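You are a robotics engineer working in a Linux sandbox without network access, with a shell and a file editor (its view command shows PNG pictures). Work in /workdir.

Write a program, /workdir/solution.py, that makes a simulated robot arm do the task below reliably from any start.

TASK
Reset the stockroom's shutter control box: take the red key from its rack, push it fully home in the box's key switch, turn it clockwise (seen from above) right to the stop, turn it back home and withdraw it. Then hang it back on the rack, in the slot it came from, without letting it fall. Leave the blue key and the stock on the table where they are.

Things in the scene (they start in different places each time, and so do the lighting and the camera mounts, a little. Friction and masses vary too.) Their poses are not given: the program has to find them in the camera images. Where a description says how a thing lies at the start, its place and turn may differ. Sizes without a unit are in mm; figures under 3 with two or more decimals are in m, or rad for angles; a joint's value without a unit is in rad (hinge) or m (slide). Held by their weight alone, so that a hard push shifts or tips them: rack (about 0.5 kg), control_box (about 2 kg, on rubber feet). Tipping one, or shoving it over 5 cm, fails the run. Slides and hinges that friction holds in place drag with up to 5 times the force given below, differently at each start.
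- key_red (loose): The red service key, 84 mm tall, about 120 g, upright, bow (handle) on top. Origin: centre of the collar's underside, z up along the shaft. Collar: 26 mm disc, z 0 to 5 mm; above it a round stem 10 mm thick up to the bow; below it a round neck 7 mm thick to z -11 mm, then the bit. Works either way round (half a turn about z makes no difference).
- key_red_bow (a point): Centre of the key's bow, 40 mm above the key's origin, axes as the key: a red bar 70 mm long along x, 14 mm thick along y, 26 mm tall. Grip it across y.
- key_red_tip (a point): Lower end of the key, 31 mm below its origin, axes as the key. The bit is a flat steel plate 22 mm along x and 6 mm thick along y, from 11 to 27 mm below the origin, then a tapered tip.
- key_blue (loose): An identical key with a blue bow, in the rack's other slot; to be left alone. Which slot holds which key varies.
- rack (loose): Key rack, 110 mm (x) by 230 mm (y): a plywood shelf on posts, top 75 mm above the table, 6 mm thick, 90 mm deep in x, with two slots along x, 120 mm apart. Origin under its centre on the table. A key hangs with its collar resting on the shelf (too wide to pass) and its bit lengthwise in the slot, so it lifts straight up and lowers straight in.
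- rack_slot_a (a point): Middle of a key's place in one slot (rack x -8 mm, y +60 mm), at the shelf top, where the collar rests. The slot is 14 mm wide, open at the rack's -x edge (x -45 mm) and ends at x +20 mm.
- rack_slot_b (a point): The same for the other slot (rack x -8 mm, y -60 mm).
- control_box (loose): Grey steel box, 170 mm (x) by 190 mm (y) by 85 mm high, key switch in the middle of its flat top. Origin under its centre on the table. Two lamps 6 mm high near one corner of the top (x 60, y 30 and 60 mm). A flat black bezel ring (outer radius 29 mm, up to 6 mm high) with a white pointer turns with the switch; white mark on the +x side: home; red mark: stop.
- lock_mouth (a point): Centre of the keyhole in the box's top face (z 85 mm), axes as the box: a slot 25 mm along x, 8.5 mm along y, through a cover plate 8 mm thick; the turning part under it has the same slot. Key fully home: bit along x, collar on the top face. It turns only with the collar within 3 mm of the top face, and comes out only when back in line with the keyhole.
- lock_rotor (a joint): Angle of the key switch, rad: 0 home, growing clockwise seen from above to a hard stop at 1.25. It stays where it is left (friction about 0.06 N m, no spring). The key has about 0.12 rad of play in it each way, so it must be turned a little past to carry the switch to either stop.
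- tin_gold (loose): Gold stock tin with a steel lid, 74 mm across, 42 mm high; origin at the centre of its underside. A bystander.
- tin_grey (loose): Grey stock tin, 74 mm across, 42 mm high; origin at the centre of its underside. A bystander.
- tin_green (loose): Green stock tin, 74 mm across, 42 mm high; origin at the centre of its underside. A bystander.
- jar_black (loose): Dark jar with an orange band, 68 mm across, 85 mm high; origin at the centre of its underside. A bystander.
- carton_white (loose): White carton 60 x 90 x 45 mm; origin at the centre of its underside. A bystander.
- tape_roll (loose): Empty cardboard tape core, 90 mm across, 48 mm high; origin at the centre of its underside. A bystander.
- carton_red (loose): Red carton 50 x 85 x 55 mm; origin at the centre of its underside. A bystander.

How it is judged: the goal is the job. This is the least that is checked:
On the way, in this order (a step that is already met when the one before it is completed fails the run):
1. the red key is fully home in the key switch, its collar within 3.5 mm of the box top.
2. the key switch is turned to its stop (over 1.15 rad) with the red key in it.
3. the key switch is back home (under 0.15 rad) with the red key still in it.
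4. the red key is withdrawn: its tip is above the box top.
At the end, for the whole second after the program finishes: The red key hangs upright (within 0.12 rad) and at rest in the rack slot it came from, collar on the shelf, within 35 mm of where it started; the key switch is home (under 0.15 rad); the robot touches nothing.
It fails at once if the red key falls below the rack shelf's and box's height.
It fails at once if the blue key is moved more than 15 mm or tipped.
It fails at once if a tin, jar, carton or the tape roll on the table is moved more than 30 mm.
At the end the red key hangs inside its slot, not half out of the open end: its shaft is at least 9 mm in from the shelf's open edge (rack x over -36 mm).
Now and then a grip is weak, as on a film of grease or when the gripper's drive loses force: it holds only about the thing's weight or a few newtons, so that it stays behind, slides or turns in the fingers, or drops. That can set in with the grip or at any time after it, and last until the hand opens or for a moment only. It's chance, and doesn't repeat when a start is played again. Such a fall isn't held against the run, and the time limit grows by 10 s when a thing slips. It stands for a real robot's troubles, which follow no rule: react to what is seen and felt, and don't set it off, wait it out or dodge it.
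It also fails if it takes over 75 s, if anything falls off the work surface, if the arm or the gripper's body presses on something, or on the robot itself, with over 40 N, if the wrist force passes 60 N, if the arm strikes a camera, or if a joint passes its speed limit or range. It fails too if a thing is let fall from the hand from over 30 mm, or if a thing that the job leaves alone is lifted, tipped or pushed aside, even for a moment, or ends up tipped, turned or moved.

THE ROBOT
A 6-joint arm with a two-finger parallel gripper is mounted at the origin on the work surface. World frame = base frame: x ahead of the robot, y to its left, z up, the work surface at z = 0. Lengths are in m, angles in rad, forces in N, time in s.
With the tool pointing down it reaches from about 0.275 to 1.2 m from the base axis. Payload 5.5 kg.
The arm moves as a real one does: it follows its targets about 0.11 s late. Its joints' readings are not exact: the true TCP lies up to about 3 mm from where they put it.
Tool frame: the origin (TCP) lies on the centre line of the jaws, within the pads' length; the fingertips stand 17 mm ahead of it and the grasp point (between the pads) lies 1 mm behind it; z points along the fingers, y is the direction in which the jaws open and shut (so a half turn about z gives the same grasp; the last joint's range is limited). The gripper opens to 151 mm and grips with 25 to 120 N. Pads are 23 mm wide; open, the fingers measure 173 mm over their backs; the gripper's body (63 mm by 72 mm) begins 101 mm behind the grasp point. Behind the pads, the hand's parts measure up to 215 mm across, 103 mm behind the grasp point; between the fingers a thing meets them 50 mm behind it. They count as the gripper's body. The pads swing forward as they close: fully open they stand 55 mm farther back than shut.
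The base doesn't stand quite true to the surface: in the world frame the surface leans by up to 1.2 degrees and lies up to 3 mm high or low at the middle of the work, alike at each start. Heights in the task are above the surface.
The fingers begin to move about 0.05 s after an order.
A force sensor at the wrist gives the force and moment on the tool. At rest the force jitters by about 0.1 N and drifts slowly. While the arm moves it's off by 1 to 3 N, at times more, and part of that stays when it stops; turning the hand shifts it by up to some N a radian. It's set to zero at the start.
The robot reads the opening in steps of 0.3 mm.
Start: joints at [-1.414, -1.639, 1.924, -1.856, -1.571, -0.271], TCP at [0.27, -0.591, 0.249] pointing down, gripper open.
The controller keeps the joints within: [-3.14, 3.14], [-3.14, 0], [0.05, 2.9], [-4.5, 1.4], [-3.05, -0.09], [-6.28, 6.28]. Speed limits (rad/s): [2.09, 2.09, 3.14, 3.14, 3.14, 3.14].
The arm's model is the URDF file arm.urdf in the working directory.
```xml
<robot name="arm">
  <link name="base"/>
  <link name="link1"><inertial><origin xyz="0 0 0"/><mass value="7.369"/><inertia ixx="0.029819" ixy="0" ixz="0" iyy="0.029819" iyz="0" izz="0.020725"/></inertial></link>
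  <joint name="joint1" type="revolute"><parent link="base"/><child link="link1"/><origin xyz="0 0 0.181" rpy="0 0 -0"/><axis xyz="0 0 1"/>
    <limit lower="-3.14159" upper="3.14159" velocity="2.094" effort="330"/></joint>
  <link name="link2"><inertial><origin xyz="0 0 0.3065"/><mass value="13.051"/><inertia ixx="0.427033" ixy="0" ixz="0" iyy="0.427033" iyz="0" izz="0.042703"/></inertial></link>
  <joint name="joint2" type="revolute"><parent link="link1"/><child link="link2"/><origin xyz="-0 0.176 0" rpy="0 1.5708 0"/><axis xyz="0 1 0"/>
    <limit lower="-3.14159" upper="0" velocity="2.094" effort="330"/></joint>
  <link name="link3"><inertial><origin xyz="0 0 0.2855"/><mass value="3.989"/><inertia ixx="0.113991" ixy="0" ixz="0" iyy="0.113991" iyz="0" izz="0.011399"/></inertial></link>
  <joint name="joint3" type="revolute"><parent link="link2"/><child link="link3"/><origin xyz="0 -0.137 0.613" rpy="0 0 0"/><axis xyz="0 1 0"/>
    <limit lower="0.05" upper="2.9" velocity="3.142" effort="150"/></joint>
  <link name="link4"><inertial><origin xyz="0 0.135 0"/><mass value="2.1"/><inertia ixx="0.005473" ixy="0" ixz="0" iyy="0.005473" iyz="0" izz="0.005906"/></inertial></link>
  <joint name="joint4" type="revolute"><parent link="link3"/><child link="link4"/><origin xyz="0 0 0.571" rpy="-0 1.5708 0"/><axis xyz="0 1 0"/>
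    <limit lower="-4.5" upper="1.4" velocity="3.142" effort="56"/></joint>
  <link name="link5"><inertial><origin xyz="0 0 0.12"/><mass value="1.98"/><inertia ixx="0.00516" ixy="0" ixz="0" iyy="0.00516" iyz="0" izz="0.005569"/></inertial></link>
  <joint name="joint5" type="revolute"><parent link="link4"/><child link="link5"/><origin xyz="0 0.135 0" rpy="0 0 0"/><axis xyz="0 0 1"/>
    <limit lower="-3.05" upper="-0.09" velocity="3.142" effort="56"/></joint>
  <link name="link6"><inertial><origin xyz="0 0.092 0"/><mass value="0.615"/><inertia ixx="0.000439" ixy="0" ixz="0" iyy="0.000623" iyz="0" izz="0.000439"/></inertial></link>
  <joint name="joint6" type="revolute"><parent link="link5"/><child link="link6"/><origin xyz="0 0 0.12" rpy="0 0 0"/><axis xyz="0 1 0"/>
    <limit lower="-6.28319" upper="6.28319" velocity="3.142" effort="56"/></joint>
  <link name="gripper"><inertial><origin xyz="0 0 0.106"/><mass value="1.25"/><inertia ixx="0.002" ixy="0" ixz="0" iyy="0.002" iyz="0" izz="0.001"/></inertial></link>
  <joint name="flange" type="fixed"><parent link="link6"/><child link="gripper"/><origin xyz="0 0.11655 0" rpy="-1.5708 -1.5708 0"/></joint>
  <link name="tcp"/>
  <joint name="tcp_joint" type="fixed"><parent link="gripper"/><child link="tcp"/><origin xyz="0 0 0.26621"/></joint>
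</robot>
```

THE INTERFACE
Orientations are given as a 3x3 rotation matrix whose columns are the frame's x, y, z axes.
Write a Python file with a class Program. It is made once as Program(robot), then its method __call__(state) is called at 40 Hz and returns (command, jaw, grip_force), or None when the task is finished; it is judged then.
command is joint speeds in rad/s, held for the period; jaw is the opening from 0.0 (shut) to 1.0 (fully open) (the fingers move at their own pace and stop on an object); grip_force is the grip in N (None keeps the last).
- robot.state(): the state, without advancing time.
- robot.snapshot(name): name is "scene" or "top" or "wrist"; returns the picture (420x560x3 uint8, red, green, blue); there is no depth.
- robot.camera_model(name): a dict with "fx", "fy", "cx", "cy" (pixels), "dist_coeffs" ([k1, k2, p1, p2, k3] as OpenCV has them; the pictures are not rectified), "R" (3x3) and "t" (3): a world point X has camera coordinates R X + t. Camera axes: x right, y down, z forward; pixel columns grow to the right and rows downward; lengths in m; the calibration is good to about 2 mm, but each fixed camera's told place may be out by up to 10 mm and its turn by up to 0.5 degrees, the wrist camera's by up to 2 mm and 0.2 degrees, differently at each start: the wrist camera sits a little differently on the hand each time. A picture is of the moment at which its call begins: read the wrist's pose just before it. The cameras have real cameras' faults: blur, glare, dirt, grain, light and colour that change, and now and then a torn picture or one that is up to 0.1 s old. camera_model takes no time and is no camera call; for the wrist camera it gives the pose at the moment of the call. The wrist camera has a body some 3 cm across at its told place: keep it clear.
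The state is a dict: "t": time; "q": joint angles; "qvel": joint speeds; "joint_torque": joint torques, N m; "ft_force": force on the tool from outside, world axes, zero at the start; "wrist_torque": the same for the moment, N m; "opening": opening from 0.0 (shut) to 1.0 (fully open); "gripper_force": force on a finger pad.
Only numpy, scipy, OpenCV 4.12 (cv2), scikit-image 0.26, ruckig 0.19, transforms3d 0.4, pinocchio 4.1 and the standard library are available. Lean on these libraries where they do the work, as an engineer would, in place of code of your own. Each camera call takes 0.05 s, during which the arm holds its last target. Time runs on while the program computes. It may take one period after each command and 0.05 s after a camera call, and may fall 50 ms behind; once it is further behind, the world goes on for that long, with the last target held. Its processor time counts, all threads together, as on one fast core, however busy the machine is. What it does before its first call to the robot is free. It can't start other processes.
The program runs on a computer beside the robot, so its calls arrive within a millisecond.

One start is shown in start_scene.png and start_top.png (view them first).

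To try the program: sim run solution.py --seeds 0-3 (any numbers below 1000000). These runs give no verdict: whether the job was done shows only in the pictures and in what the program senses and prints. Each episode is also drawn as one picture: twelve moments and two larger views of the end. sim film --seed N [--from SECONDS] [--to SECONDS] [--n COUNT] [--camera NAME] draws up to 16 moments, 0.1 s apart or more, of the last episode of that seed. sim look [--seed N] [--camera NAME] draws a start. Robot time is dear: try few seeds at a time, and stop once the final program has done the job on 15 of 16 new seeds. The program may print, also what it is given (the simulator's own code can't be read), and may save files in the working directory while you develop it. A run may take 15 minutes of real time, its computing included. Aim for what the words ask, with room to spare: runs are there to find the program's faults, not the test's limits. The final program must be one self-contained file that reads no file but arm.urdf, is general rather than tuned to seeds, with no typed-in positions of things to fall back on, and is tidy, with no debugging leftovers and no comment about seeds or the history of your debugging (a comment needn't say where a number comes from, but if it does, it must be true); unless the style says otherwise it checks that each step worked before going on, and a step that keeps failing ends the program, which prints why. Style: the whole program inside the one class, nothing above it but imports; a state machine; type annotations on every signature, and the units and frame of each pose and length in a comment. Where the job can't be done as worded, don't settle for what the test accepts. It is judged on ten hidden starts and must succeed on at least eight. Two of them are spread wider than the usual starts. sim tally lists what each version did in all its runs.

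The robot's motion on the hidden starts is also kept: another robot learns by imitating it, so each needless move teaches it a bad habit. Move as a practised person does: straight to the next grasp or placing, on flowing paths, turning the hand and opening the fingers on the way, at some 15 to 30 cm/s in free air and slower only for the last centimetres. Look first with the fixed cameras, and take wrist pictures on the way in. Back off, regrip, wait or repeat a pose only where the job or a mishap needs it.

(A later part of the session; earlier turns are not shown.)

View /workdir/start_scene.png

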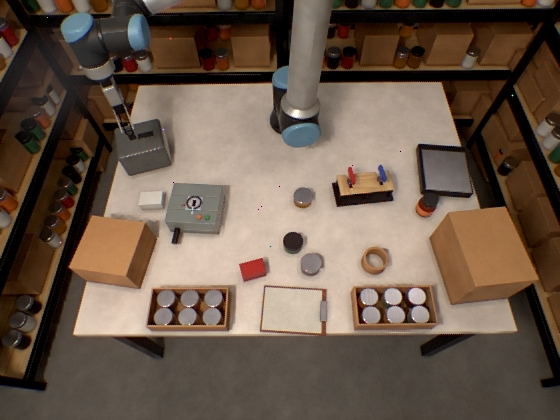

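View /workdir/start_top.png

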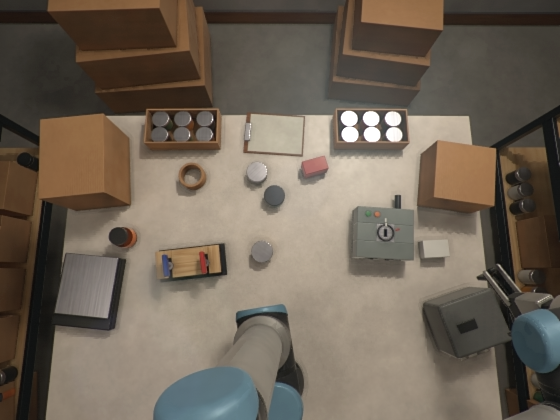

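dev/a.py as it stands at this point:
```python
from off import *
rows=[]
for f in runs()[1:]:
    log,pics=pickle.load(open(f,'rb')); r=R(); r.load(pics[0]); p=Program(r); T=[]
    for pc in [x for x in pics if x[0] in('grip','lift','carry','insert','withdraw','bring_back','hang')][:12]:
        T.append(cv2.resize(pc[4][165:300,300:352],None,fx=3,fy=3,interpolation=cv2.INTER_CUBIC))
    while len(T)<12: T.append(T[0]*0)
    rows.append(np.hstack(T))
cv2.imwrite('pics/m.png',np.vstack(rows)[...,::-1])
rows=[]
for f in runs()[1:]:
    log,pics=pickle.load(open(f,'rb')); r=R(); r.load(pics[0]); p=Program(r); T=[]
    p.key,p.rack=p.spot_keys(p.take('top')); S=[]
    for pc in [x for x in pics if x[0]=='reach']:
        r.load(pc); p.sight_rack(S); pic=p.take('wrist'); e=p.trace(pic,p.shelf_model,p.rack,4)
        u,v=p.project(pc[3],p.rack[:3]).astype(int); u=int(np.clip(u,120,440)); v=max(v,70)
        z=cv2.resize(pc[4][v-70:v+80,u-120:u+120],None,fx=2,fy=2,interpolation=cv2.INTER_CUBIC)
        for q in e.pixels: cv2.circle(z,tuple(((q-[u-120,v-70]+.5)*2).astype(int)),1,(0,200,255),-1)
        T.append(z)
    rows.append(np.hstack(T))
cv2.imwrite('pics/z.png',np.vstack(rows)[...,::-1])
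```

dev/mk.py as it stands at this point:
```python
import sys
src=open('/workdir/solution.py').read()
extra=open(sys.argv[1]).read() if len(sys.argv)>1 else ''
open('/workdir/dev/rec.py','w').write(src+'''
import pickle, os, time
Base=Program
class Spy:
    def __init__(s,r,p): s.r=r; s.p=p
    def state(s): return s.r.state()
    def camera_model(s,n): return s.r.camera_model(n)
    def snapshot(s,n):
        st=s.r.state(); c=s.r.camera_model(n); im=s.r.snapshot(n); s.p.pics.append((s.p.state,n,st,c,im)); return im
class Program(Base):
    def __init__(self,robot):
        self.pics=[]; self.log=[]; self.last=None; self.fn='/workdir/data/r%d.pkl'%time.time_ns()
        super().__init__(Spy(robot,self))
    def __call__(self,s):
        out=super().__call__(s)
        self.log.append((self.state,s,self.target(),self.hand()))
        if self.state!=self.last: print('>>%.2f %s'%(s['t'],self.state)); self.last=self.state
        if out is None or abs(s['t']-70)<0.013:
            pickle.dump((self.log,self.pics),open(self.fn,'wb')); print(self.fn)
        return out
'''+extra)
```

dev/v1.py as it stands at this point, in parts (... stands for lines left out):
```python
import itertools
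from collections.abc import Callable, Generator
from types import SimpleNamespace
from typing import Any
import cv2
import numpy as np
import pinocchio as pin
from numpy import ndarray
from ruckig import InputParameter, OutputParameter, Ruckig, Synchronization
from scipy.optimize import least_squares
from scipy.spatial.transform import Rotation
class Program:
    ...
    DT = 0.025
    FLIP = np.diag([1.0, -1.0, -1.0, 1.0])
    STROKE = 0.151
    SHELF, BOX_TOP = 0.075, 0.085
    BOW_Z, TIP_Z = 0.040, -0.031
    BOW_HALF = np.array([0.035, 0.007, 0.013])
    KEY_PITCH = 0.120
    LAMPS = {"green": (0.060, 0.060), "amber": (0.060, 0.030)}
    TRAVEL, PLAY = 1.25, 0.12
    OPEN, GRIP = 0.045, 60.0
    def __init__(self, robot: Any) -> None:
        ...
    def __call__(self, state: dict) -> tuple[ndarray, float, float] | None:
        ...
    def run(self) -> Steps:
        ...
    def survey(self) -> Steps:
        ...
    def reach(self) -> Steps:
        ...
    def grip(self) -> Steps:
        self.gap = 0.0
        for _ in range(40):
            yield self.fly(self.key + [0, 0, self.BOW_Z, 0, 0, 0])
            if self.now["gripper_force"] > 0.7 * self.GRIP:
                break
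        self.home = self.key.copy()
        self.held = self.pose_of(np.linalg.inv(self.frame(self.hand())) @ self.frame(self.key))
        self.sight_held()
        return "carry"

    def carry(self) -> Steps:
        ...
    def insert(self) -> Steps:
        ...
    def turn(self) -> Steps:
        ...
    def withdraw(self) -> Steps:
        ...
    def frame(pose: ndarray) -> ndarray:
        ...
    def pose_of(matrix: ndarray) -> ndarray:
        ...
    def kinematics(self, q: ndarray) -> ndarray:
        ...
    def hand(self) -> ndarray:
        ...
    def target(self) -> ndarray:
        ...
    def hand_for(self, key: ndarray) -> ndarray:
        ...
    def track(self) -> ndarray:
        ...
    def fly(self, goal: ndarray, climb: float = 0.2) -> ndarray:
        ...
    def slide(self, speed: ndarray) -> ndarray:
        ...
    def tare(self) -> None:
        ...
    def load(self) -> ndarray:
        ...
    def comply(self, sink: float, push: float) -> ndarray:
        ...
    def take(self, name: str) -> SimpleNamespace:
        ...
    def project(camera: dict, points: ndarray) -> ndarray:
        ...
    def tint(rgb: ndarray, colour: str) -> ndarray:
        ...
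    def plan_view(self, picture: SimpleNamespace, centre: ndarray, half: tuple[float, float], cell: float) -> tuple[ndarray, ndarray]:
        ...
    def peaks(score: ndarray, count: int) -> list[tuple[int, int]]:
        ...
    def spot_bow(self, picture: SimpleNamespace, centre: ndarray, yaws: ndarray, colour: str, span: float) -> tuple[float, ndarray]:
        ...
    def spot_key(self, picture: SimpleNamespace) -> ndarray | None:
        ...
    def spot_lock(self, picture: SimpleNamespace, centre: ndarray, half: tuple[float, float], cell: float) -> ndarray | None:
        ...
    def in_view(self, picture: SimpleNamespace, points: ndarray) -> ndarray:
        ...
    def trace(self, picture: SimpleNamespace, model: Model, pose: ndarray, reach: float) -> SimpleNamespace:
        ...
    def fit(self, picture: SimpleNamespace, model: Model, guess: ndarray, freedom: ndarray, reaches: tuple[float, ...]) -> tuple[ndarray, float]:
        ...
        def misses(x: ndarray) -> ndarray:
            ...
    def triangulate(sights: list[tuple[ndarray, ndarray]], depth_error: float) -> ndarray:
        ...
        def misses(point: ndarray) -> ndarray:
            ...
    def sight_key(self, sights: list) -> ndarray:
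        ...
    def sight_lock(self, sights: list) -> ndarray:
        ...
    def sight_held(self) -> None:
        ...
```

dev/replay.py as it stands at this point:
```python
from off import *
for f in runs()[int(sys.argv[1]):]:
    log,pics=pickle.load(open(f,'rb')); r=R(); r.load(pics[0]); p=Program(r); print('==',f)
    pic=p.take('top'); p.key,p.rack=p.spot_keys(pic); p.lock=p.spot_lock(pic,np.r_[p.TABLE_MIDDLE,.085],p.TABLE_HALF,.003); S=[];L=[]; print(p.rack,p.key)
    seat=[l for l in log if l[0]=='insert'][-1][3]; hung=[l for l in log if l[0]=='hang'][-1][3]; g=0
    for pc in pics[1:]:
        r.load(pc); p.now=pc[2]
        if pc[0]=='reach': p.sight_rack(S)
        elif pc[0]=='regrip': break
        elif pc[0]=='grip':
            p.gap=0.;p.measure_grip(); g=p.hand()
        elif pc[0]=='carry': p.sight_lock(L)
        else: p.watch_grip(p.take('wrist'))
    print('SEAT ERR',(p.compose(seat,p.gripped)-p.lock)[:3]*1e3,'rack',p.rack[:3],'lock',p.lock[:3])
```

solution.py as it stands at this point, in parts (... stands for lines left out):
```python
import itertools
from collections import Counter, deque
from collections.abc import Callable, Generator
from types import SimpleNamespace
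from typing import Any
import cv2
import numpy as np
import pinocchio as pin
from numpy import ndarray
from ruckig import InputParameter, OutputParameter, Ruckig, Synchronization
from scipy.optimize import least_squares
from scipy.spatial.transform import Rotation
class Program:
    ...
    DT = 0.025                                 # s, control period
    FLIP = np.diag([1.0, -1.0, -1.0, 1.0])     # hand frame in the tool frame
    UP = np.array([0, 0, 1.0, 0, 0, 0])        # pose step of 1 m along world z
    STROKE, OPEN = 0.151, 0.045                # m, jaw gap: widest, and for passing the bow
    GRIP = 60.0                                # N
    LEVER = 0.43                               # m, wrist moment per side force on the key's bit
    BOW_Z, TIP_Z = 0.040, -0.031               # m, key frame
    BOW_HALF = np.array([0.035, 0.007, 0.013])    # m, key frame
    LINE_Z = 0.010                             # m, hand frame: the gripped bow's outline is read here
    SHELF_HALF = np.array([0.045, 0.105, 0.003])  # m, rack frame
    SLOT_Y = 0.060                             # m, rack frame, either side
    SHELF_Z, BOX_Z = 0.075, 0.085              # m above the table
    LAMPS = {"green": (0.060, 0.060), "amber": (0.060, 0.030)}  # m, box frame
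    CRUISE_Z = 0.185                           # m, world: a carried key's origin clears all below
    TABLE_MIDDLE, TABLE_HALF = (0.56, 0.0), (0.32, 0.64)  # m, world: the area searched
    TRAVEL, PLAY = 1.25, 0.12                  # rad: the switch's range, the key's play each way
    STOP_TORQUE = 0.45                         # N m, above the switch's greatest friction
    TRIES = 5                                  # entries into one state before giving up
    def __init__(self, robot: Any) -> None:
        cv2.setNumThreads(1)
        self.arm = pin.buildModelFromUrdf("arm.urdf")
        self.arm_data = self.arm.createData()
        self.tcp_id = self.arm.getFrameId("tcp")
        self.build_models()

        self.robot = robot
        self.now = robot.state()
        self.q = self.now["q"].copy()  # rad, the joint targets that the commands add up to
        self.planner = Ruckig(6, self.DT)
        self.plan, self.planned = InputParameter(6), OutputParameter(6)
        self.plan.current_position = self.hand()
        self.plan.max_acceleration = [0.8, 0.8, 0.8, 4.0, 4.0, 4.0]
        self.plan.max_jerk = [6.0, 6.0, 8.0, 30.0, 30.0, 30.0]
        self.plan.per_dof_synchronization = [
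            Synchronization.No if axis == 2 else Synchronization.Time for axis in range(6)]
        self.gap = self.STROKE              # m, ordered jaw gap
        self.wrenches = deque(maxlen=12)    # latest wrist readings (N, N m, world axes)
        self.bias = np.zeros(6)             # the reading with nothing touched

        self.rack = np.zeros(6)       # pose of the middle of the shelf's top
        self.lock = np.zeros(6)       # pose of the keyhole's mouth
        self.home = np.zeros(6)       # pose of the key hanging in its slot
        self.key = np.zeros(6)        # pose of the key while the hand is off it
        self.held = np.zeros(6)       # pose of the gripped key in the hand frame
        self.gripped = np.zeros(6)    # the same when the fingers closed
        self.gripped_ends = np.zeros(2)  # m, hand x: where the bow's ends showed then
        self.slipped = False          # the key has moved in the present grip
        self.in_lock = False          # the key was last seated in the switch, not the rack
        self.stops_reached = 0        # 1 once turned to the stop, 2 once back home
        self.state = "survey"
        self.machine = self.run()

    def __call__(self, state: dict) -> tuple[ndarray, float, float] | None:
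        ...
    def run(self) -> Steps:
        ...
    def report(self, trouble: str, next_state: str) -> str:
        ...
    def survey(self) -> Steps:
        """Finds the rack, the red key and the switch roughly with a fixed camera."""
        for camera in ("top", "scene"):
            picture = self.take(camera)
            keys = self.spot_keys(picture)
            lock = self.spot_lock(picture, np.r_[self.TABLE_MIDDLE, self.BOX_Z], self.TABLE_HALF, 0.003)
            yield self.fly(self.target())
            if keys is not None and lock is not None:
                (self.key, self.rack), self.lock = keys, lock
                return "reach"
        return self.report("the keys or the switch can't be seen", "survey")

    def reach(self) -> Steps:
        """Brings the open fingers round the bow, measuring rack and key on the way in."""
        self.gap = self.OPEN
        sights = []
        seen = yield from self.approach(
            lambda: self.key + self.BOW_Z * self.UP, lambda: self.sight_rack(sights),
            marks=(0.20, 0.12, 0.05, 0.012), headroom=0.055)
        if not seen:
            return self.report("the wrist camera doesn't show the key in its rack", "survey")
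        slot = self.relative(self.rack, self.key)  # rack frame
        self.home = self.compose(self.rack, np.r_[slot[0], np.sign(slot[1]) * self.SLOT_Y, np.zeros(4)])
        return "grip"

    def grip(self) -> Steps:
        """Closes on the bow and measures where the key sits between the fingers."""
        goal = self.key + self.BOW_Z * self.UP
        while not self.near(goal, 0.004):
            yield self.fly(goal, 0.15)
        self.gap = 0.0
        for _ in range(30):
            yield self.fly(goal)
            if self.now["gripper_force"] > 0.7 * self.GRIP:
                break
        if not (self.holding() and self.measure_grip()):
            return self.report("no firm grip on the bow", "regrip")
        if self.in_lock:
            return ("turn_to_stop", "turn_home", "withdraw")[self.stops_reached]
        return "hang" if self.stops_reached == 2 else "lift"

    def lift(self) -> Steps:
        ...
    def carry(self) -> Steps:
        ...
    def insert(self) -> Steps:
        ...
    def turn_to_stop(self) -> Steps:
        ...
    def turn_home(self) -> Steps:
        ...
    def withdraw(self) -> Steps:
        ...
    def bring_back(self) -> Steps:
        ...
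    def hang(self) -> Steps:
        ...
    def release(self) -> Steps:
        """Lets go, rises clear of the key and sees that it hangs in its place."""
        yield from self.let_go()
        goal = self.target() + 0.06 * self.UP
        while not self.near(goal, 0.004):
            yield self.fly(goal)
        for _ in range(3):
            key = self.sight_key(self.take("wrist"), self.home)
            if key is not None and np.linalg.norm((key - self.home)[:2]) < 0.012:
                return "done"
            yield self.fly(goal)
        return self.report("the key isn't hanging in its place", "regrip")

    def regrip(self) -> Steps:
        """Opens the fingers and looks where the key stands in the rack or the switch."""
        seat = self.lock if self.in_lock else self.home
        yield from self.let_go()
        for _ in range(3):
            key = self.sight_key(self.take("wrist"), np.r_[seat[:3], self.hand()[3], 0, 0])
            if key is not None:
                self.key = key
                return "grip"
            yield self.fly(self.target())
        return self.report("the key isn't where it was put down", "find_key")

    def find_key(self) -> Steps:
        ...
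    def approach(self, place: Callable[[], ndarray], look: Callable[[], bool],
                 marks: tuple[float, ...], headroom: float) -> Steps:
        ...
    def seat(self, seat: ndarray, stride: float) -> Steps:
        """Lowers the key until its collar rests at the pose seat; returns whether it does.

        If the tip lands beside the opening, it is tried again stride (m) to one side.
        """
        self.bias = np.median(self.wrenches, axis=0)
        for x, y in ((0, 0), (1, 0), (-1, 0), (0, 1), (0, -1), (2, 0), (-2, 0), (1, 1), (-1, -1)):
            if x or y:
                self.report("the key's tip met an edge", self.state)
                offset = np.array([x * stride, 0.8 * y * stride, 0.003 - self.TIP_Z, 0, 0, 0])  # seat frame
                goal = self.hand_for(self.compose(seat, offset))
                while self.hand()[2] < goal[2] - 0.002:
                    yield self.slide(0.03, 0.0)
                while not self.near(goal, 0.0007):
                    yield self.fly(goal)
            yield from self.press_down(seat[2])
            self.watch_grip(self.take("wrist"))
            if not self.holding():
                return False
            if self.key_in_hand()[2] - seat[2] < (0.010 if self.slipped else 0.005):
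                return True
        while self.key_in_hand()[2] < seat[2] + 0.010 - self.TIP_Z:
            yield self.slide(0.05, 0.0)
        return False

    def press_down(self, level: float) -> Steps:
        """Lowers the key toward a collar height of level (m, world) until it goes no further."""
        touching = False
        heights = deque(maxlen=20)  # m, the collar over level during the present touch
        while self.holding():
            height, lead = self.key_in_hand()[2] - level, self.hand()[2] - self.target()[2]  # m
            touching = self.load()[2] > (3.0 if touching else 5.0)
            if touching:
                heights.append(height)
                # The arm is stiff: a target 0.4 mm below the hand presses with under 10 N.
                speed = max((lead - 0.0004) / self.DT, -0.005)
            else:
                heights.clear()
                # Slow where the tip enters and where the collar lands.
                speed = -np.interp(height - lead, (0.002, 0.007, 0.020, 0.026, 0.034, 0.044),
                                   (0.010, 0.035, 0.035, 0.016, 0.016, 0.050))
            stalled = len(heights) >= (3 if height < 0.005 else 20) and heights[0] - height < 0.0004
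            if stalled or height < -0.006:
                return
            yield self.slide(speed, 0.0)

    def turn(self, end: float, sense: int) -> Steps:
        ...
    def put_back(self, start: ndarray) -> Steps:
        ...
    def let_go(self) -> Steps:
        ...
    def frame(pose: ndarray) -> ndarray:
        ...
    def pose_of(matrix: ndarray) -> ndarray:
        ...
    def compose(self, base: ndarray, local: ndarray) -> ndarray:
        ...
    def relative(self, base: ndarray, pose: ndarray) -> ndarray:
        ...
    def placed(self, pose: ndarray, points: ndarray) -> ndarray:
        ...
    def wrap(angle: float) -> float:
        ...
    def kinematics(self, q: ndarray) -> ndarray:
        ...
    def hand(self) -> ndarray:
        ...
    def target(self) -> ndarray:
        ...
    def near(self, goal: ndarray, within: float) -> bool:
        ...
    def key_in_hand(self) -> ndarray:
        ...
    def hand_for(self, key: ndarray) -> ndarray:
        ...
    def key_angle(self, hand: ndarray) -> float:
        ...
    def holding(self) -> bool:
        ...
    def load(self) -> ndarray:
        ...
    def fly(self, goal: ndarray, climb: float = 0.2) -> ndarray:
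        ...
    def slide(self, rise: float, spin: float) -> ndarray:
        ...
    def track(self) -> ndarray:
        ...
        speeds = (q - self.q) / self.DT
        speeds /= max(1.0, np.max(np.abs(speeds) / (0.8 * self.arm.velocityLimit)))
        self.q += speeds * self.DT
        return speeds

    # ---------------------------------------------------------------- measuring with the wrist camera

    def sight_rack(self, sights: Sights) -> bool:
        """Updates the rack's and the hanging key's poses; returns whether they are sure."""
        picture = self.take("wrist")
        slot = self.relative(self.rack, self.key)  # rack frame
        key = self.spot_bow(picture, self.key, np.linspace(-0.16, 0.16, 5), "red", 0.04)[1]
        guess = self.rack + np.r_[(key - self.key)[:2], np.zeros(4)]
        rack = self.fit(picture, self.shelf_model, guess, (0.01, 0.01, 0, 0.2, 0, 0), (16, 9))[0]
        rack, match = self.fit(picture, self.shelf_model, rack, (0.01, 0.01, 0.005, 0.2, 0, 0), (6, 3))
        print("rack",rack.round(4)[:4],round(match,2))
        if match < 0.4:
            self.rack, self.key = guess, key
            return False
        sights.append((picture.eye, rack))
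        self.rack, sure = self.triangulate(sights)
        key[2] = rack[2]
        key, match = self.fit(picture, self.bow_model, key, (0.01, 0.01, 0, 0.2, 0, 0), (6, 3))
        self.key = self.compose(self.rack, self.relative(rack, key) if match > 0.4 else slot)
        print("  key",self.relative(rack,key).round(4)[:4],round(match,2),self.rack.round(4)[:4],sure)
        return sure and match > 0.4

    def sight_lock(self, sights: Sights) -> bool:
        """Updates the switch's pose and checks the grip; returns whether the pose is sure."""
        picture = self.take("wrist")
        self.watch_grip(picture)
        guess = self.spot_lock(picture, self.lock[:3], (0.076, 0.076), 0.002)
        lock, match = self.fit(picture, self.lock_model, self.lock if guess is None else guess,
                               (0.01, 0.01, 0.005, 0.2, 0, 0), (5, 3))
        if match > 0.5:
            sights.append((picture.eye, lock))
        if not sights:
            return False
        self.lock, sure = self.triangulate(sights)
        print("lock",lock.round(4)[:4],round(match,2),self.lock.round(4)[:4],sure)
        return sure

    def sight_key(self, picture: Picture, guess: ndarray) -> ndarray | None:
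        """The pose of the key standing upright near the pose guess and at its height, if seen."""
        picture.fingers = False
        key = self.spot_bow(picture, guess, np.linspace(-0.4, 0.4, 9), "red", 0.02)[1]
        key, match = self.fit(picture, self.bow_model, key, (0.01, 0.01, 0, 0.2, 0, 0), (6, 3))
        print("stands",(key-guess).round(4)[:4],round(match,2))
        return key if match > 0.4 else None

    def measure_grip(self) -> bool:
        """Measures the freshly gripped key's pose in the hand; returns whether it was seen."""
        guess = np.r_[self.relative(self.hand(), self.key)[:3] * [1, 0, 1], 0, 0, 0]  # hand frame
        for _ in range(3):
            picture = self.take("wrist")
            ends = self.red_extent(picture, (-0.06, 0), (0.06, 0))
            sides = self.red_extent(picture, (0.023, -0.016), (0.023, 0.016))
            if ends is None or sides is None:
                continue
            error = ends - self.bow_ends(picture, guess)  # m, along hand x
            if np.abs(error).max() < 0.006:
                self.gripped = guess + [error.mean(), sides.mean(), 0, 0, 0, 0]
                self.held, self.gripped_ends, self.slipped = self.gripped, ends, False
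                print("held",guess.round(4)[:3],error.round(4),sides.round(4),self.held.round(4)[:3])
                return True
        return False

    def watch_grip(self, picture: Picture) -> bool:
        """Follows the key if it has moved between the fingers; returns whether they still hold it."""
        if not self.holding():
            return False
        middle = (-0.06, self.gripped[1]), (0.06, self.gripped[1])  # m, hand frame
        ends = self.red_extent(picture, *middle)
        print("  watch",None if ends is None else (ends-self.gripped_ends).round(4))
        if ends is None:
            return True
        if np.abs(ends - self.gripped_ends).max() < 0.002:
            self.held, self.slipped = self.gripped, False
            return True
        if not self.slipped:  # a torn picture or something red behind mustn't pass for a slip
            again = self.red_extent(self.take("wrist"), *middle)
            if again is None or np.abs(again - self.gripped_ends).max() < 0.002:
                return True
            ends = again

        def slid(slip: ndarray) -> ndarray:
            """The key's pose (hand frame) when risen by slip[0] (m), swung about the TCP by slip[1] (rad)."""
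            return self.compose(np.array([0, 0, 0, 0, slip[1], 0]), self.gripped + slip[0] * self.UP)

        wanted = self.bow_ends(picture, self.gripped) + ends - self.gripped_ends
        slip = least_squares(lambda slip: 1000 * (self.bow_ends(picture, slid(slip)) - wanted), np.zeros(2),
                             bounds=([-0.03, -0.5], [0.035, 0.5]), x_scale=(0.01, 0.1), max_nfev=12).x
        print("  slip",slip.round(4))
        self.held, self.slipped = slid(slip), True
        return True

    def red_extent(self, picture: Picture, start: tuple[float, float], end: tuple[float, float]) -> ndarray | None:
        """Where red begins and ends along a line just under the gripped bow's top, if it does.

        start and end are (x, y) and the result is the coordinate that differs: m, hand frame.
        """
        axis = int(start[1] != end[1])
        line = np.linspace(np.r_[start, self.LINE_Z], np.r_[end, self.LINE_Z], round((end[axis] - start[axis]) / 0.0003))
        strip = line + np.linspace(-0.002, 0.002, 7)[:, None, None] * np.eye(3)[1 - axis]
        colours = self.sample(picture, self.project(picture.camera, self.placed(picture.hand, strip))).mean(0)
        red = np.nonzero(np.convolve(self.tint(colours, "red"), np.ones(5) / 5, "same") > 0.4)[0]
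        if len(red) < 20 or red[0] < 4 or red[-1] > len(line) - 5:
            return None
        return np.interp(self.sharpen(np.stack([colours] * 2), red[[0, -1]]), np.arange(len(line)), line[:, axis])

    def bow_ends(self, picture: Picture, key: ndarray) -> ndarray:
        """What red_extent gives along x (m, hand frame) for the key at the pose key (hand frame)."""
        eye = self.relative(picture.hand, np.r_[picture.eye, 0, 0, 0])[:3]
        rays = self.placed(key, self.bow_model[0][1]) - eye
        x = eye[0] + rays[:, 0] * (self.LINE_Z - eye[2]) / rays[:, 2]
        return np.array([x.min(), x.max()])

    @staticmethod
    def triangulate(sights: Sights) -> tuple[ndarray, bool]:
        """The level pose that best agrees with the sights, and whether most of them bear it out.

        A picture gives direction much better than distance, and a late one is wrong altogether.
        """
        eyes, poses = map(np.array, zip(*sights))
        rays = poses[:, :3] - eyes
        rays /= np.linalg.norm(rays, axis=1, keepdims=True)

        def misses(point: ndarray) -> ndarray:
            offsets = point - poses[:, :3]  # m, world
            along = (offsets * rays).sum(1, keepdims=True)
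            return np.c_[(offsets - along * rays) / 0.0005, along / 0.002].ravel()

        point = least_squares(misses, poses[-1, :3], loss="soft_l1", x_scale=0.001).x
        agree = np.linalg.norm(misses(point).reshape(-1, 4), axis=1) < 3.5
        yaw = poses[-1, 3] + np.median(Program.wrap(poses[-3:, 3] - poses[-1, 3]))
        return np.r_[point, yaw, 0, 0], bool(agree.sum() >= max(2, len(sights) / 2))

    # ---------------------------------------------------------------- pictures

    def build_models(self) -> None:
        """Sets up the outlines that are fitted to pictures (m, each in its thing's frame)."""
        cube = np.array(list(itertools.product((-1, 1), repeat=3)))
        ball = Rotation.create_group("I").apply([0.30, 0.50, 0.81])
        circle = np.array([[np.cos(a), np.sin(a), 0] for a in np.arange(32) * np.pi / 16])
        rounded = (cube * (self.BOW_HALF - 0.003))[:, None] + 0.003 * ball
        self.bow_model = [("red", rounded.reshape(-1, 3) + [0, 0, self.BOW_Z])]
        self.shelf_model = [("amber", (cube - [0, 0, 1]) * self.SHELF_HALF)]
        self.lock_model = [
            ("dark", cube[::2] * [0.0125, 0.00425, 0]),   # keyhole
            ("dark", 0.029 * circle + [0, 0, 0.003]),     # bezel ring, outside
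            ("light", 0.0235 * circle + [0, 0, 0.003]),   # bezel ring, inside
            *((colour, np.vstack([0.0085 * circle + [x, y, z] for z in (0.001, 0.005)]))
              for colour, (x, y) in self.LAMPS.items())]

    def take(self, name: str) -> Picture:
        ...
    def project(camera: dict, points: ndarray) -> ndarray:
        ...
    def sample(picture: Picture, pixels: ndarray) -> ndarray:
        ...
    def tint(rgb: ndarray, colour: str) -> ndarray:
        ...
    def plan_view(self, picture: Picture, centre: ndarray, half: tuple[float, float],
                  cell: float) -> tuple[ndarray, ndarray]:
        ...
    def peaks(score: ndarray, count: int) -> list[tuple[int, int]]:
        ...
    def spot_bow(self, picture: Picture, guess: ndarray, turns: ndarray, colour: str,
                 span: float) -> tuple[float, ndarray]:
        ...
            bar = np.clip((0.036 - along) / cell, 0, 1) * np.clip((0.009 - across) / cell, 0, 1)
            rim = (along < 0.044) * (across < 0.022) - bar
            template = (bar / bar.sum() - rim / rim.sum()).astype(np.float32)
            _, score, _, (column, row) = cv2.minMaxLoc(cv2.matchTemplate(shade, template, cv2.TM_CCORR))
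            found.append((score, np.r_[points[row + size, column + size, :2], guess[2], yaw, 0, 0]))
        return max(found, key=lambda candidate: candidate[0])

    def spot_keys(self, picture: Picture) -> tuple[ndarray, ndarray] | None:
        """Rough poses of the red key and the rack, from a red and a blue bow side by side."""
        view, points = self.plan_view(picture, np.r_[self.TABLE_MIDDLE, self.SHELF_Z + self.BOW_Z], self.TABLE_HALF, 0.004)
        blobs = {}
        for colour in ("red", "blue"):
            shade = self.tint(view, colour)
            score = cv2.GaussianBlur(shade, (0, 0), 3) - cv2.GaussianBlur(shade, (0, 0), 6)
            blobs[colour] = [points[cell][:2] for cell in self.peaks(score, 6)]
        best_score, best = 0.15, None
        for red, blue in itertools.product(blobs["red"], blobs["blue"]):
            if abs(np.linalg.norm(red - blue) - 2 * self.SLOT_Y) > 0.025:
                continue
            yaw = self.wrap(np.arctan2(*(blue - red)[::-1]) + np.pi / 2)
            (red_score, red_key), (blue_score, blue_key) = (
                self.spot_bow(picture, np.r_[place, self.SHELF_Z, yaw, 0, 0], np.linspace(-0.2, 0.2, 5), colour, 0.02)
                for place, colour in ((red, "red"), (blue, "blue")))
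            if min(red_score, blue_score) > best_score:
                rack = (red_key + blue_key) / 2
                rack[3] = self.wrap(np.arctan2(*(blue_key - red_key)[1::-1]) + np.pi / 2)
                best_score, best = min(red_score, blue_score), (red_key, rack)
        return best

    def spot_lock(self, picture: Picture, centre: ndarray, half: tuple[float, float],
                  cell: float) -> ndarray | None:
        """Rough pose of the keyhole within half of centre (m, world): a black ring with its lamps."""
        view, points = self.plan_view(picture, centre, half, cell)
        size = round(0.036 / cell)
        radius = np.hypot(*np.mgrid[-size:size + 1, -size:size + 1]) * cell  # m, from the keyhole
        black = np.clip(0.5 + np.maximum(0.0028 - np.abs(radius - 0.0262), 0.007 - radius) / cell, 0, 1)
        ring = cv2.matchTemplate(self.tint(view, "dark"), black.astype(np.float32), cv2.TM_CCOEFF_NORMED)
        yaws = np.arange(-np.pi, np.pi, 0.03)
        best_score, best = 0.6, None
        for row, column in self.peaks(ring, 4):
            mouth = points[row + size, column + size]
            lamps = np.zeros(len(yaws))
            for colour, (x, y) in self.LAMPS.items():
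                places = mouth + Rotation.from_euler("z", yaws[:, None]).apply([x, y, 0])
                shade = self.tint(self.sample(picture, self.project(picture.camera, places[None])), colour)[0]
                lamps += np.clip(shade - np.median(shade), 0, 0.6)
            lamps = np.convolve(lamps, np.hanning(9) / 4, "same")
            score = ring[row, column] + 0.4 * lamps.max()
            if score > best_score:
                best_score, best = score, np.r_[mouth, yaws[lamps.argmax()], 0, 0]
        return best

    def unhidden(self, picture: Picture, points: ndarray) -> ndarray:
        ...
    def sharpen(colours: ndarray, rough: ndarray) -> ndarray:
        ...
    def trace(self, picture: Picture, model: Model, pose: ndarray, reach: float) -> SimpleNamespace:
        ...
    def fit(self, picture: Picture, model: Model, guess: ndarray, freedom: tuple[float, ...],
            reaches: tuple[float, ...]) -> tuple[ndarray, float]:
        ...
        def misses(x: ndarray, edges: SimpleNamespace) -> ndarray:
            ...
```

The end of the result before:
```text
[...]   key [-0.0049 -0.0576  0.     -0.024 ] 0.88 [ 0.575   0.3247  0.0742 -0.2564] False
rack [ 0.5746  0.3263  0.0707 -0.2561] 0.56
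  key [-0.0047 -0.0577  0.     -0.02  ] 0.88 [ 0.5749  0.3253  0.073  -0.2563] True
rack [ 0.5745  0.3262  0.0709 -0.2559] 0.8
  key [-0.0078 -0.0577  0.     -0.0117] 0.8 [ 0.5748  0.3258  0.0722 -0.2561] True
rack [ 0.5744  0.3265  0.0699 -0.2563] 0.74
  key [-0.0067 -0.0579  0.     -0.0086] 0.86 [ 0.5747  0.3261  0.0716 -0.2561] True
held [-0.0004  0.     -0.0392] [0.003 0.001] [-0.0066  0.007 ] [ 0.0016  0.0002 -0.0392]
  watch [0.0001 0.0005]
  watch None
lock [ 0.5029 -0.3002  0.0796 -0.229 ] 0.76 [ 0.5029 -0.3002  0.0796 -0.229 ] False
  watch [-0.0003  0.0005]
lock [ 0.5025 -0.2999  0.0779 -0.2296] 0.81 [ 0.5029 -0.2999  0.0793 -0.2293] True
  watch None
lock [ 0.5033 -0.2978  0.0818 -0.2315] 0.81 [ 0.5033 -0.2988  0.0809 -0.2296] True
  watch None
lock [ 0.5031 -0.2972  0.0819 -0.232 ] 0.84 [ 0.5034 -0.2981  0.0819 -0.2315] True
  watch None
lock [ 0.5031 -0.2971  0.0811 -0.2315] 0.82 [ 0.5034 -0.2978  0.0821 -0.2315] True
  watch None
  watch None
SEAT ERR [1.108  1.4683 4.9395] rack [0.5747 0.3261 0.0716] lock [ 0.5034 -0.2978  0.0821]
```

```bash
cd /workdir; python - <<'E'
s=open('solution.py').read()
def rep(a,b,new):
    global s
    i=s.index(a); j=s.index(b,i); s=s[:i]+new+s[j:]
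def sub(a,b):
    global s
    assert a in s,a
    s=s.replace(a,b)
rep("    def sight_rack","    def sight_lock",'''    def sight_rack(self, sights: Sights) -> bool:
        """Updates the pose of the key hanging in the rack; returns whether it is sure."""
        picture = self.take("wrist")
        key = self.sight_key(picture, self.key, 0.04)
        if key is not None:
            sights.append((picture.eye, key + self.BOW_Z * self.UP))
        if not sights:
            return False
        bow, sure = self.triangulate(sights, 0.0007, 0.006)
        self.key = bow - self.BOW_Z * self.UP
        print("key",None if key is None else key.round(4)[:4],self.key.round(4)[:4],sure)
        return sure

''')
rep("    def sight_key","    def measure_grip",'''    def sight_key(self, picture: Picture, guess: ndarray, span: float) -> ndarray | None:
        """The pose of the key standing upright within span (m) of the pose guess, if it is seen."""
        picture.fingers = False
        key = self.spot_bow(picture, guess, np.linspace(-0.3, 0.3, 7), "red", span)[1]
        key, match = self.fit(picture, self.bow_model, key, (0.01, 0.01, 0.001, 0.2, 0, 0), (6, 3))
        print("  stands",(key-guess).round(4)[:4],round(match,2))
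        return key if match > 0.4 else None

''')
sub('self.sight_key(self.take("wrist"), self.home)','self.sight_key(self.take("wrist"), self.home, 0.02)')
sub('self.hand()[3], 0, 0])\n            if key','self.hand()[3], 0, 0], 0.02)\n            if key')
sub("self.triangulate(sights)\n        print(\"lock\"","self.triangulate(sights, 0.0004, 0.002)\n        print(\"lock\"")
rep("            error = ends - self.bow_ends","    def watch_grip",'''            rough = guess + [0, sides.mean(), 0, 0, 0, 0]

            def misses(shift: ndarray) -> ndarray:
                """shift is along hand x and z (m): the bow's place gives one, its length the other."""
                shown = self.bow_ends(picture, rough + [shift[0], 0, shift[1], 0, 0, 0])
                return np.r_[(shown - ends) / 0.0003, shift / 0.005]

            result = least_squares(misses, np.zeros(2), x_scale=0.001)
            print("held",guess.round(4)[:3],result.x.round(4),sides.round(4),round(result.cost,1))
            if result.cost < 6.0:
                self.gripped = rough + [result.x[0], 0, result.x[1], 0, 0, 0]
                self.held, self.gripped_ends, self.slipped = self.gripped, ends, False
                return True
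        return False

''')
sub("if np.abs(ends - self.gripped_ends).max() < 0.002:","if abs(ends[0] - self.gripped_ends[0]) < 0.002:  # the far end moves most, and has least behind it")
sub("np.abs(again - self.gripped_ends).max() < 0.002","abs(again[0] - self.gripped_ends[0]) < 0.002")
rep("        red = np.nonzero(np.convolve","    def bow_ends",'''        red = np.convolve(self.tint(colours, "red"), np.ones(5) / 5, "same") > 0.4
        runs = np.nonzero(np.diff(np.r_[False, red, False]))[0].reshape(-1, 2) - [0, 1]
        # A deep shadow can split the bow; specks, and red things beyond either end, aren't part of it.
        runs = [run for run in runs
                if run[1] - run[0] > 15 and 3 < run[0] < 0.75 * len(line) and 0.15 * len(line) < run[1] < len(line) - 4]
        if not runs:
            return None
        edges = self.sharpen(np.stack([colours] * 2), np.array([runs[0][0], runs[-1][1]]))
        return np.interp(edges, np.arange(len(line)), line[:, axis])

''')
rep("    def triangulate","    # ---------------------------------------------------------------- pictures",'''    def triangulate(sights: Sights, across: float, depth: float) -> tuple[ndarray, bool]:
        """The level pose that best agrees with the sights, and whether most of them bear it out.

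        A sight is good to across (m) beside its ray and depth (m) along it; less so the further
        from the last it was taken, and not at all if its picture came late.
        """
        eyes, poses = map(np.array, zip(*sights))
        rays = poses[:, :3] - eyes
        rays /= np.linalg.norm(rays, axis=1, keepdims=True)
        doubt = 1 + np.linalg.norm(eyes - eyes[-1], axis=1, keepdims=True) / 0.15

        def misses(point: ndarray) -> ndarray:
            offsets = point - poses[:, :3]  # m, world
            along = (offsets * rays).sum(1, keepdims=True)
            return (np.c_[(offsets - along * rays) / across, along / depth] / doubt).ravel()

        point = least_squares(misses, poses[-1, :3], loss="soft_l1", x_scale=0.001).x
        agree = np.linalg.norm(misses(point).reshape(-1, 4), axis=1) < 3.0
        yaw = poses[-1, 3] + np.median(Program.wrap(poses[-3:, 3] - poses[-1, 3]))
        return np.r_[point, yaw, 0, 0], bool(agree.sum() >= max(2, len(sights) / 2))

''')
rep("        slot = self.relative(self.rack, self.key)  # rack frame\n        self.home",'        return "grip"',"        self.home = self.key.copy()\n")
sub('''        if self.in_lock:
            return ("turn''','''        (self.lock if self.in_lock else self.home)[2] = self.key_in_hand()[2]
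        if self.in_lock:
            return ("turn''')
sub('''            keys = self.spot_keys(picture)''','''            key = self.spot_key(picture)''')
sub('''            if keys is not None and lock is not None:
                (self.key, self.rack), self.lock = keys, lock''','''            if key is not None and lock is not None:
                self.key, self.lock = key, lock''')
sub('''def spot_keys(self, picture: Picture) -> tuple[ndarray, ndarray] | None:
        """Rough poses of the red key and the rack, from a red and a blue bow side by side."""''','''def spot_key(self, picture: Picture) -> ndarray | None:
        """Rough pose of the red key in the rack: a red bow with a blue one beside it."""''')
rep("                rack = (red_key + blue_key)","        return best\n","                best_score, best = min(red_score, blue_score), red_key\n")
sub("(blue_score, blue_key)","(blue_score, _)")
rep("        self.shelf_model","        self.lock_model","")
rep("    SHELF_HALF","    SLOT_Y","")
rep("        self.rack = np","        self.lock = np","")
sub("< (0.010 if self.slipped else 0.005)","< 0.012")
sub("(3 if height < 0.005 else 20)","(3 if height < 0.012 else 20)")
sub("height < -0.006","height < -0.008")
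open('solution.py','w').write(s)
E
sed -i 's/p.key,p.rack=p.spot_keys(pic)/p.key=p.spot_key(pic)/; s/print(p.rack,p.key)/pass/; s/p.rack\[:3\]/p.key[:3]/' dev/replay.py; cd dev; python replay.py 0 | grep -v stands
cat > x_probe.py <<'E'
    def turn_to_stop(self):
        c=[]; z=self.hand()[2]+0.002; R=self.frame(self.target())[:3,:3]; mid=self.target(); mid[2]=z
        for _ in range(10): yield self.fly(mid)
        for d in (R[:,0],-R[:,0],R[:,1],-R[:,1]):
            for i in range(60):
                m=self.load()[3:]
                if -(np.array([-m[1],m[0]])/self.LEVER)@d[:2]>1.5 and i>6: break
                self.plan.current_position=self.target()+np.r_[d*0.005*self.DT,0,0,0]; yield self.track()
            c.append(self.hand()[:3])
            for _ in range(8): yield self.fly(mid)
        e=[(R.T@(x-self.aim[:3]))[i//2]*1e3 for i,x in enumerate(c)]
        print('PROBE',np.round(e,2),'centre',np.round([(e[0]+e[1])/2,(e[2]+e[3])/2],2))
        self.log.append(('probe',self.now,np.array(c),mid))
        return 'done'
    def insert(self):
        self.aim=self.hand_for(self.lock)
        return (yield from super().insert())
E
cd ..; python dev/mk.py dev/x_probe.py; sim run dev/rec.py --seeds 5-10 | grep -v -e stands -e '>>'
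```

```text
== /workdir/data/r1799216303110317364.pkl
seed 5: ran (17.41 s, 0.13 s of it while the program computed)
  peaks (forces smoothed over 0.04 s; joint_speed as a share of its limit): {'wrist_N': 9.58, 'joint_speed': 0.3}
  printed:
    key [ 0.4602 -0.0768  0.0736 -0.1191] [ 0.4602 -0.0768  0.0736 -0.1191] False
    key [ 0.4595 -0.0906  0.0724 -0.1456] [ 0.4625 -0.0971  0.0943 -0.1323] False
    key [ 0.4612 -0.0942  0.0942 -0.1712] [ 0.4616 -0.0944  0.094  -0.1456] True
    key [ 0.4632 -0.0909  0.094  -0.1381] [ 0.4612 -0.0918  0.0884 -0.1456] True
    held [-0.0005  0.     -0.0405] [-0.0023 -0.0159] [-0.0054  0.0127] 5.6
      watch [-0.      0.0016]
      watch [-0.0005  0.0007]
    lock [ 0.4729  0.3731  0.081  -0.3231] 0.89 [ 0.4729  0.3731  0.081  -0.3231] False
      watch [-0.0003  0.0006]
    lock [ 0.4728  0.3727  0.0818 -0.3136] 0.9 [ 0.4728  0.3728  0.0816 -0.3183] True
      watch [-0.0006  0.0007]
    lock [ 0.4723  0.373   0.0809 -0.3183] 0.89 [ 0.4725  0.3729  0.0812 -0.3183] True
      watch [-0.0011  0.0037]
    lock [ 0.4717  0.3732  0.0795 -0.3179] 0.87 [ 0.4722  0.3731  0.0807 -0.3179] True
      watch [0.0001 0.0019]
    7.8 s, insert: the key's tip met an edge
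      watch [-0.0001  0.0029]
    9.3 s, insert: the key's tip met an edge
      watch [0.0001 0.0023]
    10.8 s, insert: the key's tip met an edge
      watch [-0.0001 -0.0001]
    seat [ 0.0009  0.0031 -0.0014  0.     -0.0004  0.0007]
    PROBE [ 0.1  -3.62  5.1   2.71] centre [-1.76  3.9 ]
    /workdir/data/r1799216777742250860.pkl
seed 6: ran (13.58 s, 0.16 s of it while the program computed)
  peaks (forces smoothed over 0.04 s; joint_speed as a share of its limit): {'wrist_N': 12.42, 'joint_speed': 0.31}
  printed:
    key [ 0.6098  0.2095  0.074  -0.1908] [ 0.6098  0.2095  0.074  -0.1908] False
    key [ 0.6082  0.2117  0.067  -0.1751] [ 0.6091  0.21    0.0724 -0.183 ] True
    key [ 0.6068  0.2109  0.0668 -0.1851] [ 0.6084  0.2102  0.072  -0.1851] True
    key [ 0.6058  0.2092  0.0656 -0.1757] [ 0.6084  0.2095  0.0735 -0.1757] True
    held [-0.0002 -0.     -0.0402] [ 0.0005 -0.0016] [-0.0077  0.0068] 0.1
      watch [-0.     -0.0003]
      watch [-0.0001 -0.0002]
    lock [ 0.5538 -0.264   0.0817 -0.1268] 0.84 [ 0.5538 -0.264   0.0817 -0.1268] False
      watch [-0.0004 -0.0001]
    lock [ 0.5546 -0.2623  0.0834 -0.1213] 0.83 [ 0.5545 -0.2625  0.0833 -0.124 ] True
      watch [-0.0003 -0.0001]
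    lock [ 0.5541 -0.2722  0.0853 -0.1243] 0.84 [ 0.5537 -0.2647  0.0819 -0.1243] False
      watch [-0.0003 -0.0004]
    lock [ 0.5551 -0.2607  0.0846 -0.1189] 0.85 [ 0.5548 -0.262   0.0845 -0.1213] True
      watch [-0.0009 -0.0003]
    seat [ 0.0004  0.001   0.0017 -0.0004 -0.0005 -0.    ]
    PROBE [ 1.75 -1.74  3.18  1.08] centre [0.   2.13]
    /workdir/data/r1799216777802639158.pkl
seed 7: ran (12.5 s, 0.17 s of it while the program computed)
  peaks (forces smoothed over 0.04 s; joint_speed as a share of its limit): {'wrist_N': 9.77, 'joint_speed': 0.29}
  printed:
    key [ 0.5846 -0.1891  0.0769 -0.2321] [ 0.5846 -0.1891  0.0769 -0.2321] False
    key [ 0.5844 -0.1889  0.074  -0.2053] [ 0.5845 -0.1897  0.077  -0.2187] True
    key [ 0.5831 -0.189   0.0724 -0.2268] [ 0.5842 -0.1896  0.0768 -0.2268] True
    key [ 0.5838 -0.1897  0.0753 -0.2143] [ 0.5842 -0.1896  0.0767 -0.2143] True
    held [-0.0002  0.     -0.0402] [-0.001 -0.003] [-0.0065  0.0078] 0.2
      watch [0.0002 0.0004]
      watch [-0.0001  0.0003]
    lock [0.5104 0.2368 0.0868 0.2291] 0.94 [0.5104 0.2368 0.0868 0.2291] False
      watch [-0.0001  0.0004]
    lock [0.5101 0.2376 0.0866 0.2271] 0.94 [0.5101 0.2375 0.0862 0.2281] True
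      watch [-0.0001  0.0005]
    lock [0.5099 0.2382 0.0859 0.2257] 0.96 [0.5098 0.238  0.0855 0.2271] True
      watch [-0.0001  0.0004]
    lock [0.5095 0.2384 0.0847 0.222 ] 0.91 [0.5095 0.2383 0.0848 0.2257] True
      watch [-0.0003 -0.0003]
    seat [ 0.0002  0.     -0.0037 -0.0001 -0.0004 -0.    ]
    PROBE [ 0.25 -3.34  1.81 -0.39] centre [-1.54  0.71]
    /workdir/data/r1799216777884374230.pkl
seed 8: ran (13.67 s, 0.1 s of it while the program computed)
  peaks (forces smoothed over 0.04 s; joint_speed as a share of its limit): {'wrist_N': 11.74, 'joint_speed': 0.34}
  printed:
    key [0.5239 0.2467 0.0737 0.0948] [0.5239 0.2467 0.0737 0.0948] False
    key [0.5232 0.2479 0.0689 0.1081] [0.5238 0.2471 0.0722 0.1015] True
    key [0.5215 0.2471 0.0661 0.1011] [0.5232 0.2469 0.0723 0.1011] True
    key [0.5223 0.2465 0.0701 0.1094] [0.5232 0.2468 0.0726 0.1081] True
    held [-0.0002  0.     -0.0402] [-0.0011 -0.0016] [-0.0064  0.0085] 0.1
      watch [0.0003 0.0003]
      watch [0.0003 0.0004]
    lock [ 0.5705 -0.2144  0.0805 -0.1088] 0.83 [ 0.5705 -0.2144  0.0805 -0.1088] False
      watch [0.0003 0.0005]
    lock [ 0.5708 -0.2129  0.0807 -0.1036] 0.85 [ 0.5709 -0.213   0.0812 -0.1062] True
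      watch [0.0003 0.0005]
    lock [ 0.5712 -0.2117  0.0808 -0.0988] 0.85 [ 0.5713 -0.212   0.0819 -0.1036] True
      watch [0.0003 0.0002]
    lock [ 0.5713 -0.2105  0.082  -0.1019] 0.84 [ 0.5715 -0.2112  0.0829 -0.1019] True
      watch [-0.0006  0.0001]
    seat [ 0.0002  0.0009  0.0021  0.0001 -0.0004  0.0001]
    PROBE [ 1.23 -2.37  3.13  0.84] centre [-0.57  1.99]
    /workdir/data/r1799216778503615247.pkl
seed 9: ran (12.27 s, 0.07 s of it while the program computed)
  peaks (forces smoothed over 0.04 s; joint_speed as a share of its limit): {'wrist_N': 11.78, 'joint_speed': 0.29}
  printed:
    key [ 0.5378 -0.2944  0.0761  0.0616] [ 0.5378 -0.2944  0.0761  0.0616] False
    key [ 0.537  -0.2952  0.0766  0.0679] [ 0.5372 -0.2956  0.078   0.0648] True
    key [ 0.5366 -0.2947  0.0748  0.0613] [ 0.5371 -0.2949  0.0766  0.0616] True
    key [ 0.5372 -0.2954  0.076   0.0653] [ 0.5373 -0.2952  0.0769  0.0653] True
    held [-0.      0.     -0.0401] [-0.0014 -0.0022] [-0.0076  0.0065] 0.1
      watch [0.0002 0.    ]
      watch [0.0001 0.0004]
    lock [0.5339 0.2295 0.0902 0.3122] 0.78 [0.5339 0.2295 0.0902 0.3122] False
      watch [-0.0008  0.0003]
    lock [0.5329 0.2316 0.0868 0.2982] 0.8 [0.533  0.2313 0.0871 0.3052] True
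      watch [0.0001 0.0005]
    lock [0.5323 0.2324 0.0854 0.3005] 0.89 [0.5324 0.2321 0.0854 0.3005] True
      watch [0.0001 0.0004]
    lock [0.5318 0.2326 0.0838 0.2973] 0.88 [0.532  0.2324 0.0843 0.2982] True
      watch [-0.0006 -0.    ]
    seat [-0.0003 -0.0001 -0.0032 -0.0013 -0.0003 -0.    ]
    PROBE [-0.42 -3.99  1.65 -0.4 ] centre [-2.21  0.62]
    /workdir/data/r1799216799438215448.pkl
seed 10: ran (14.05 s)
  peaks (forces smoothed over 0.04 s; joint_speed as a share of its limit): {'wrist_N': 11.58, 'joint_speed': 0.33}
  printed:
    key [ 0.5389  0.2274  0.0751 -0.2043] [ 0.5389  0.2274  0.0751 -0.2043] False
    key [ 0.5382  0.2288  0.0716 -0.2106] [ 0.5386  0.228   0.0737 -0.2075] True
    key [ 0.5381  0.2288  0.073  -0.2067] [ 0.5383  0.2287  0.0728 -0.2067] True
    key [ 0.5333  0.2287  0.0595 -0.1998] [ 0.5377  0.2286  0.0727 -0.2067] True
    held [-0.0002 -0.     -0.0402] [-0.0014 -0.0039] [-0.0053  0.0094] 0.4
      watch [0.0002 0.0011]
      watch [-0.0006  0.0006]
    lock [ 0.51   -0.3363  0.0811  0.2305] 0.87 [ 0.51   -0.3363  0.0811  0.2305] False
      watch [-0.0007  0.0006]
    lock [ 0.5108 -0.3341  0.0845  0.2324] 0.92 [ 0.5106 -0.3345  0.0837  0.2315] True
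      watch [0.0001 0.001 ]
    lock [ 0.5107 -0.3339  0.0844  0.2331] 0.96 [ 0.5107 -0.3341  0.0843  0.2324] True
      watch [0.0001 0.001 ]
    lock [ 0.5111 -0.3338  0.0857  0.2396] 0.94 [ 0.5108 -0.3339  0.0847  0.2331] True
      watch [-0.0002  0.0014]
    seat [ 0.0003 -0.0002 -0.0008 -0.0054  0.     -0.0001]
    PROBE [ 0.42 -3.25  2.01 -0.24] centre [-1.41  0.88]
    /workdir/data/r1799216799898985704.pkl
seed 5 drawn, picture: /workdir/pics/film_15_5.png
seed 6 drawn, picture: /workdir/pics/film_15_6.png
seed 7 drawn, picture: /workdir/pics/film_15_7.png
seed 8 drawn, picture: /workdir/pics/film_15_8.png
seed 9 drawn, picture: /workdir/pics/film_15_9.png
seed 10 drawn, picture: /workdir/pics/film_15_10.png
6 run
Traceback (most recent call last):
  File "/workdir/dev/replay.py", line 5, in <module>
    seat=[l for l in log if l[0]=='insert'][-1][3]; hung=[l for l in log if l[0]=='hang'][-1][3]; g=0
                                                         ~~~~~~~~~~~~~~~~~~~~~~~~~~~~~~~~^^^^
IndexError: list index out of range
```

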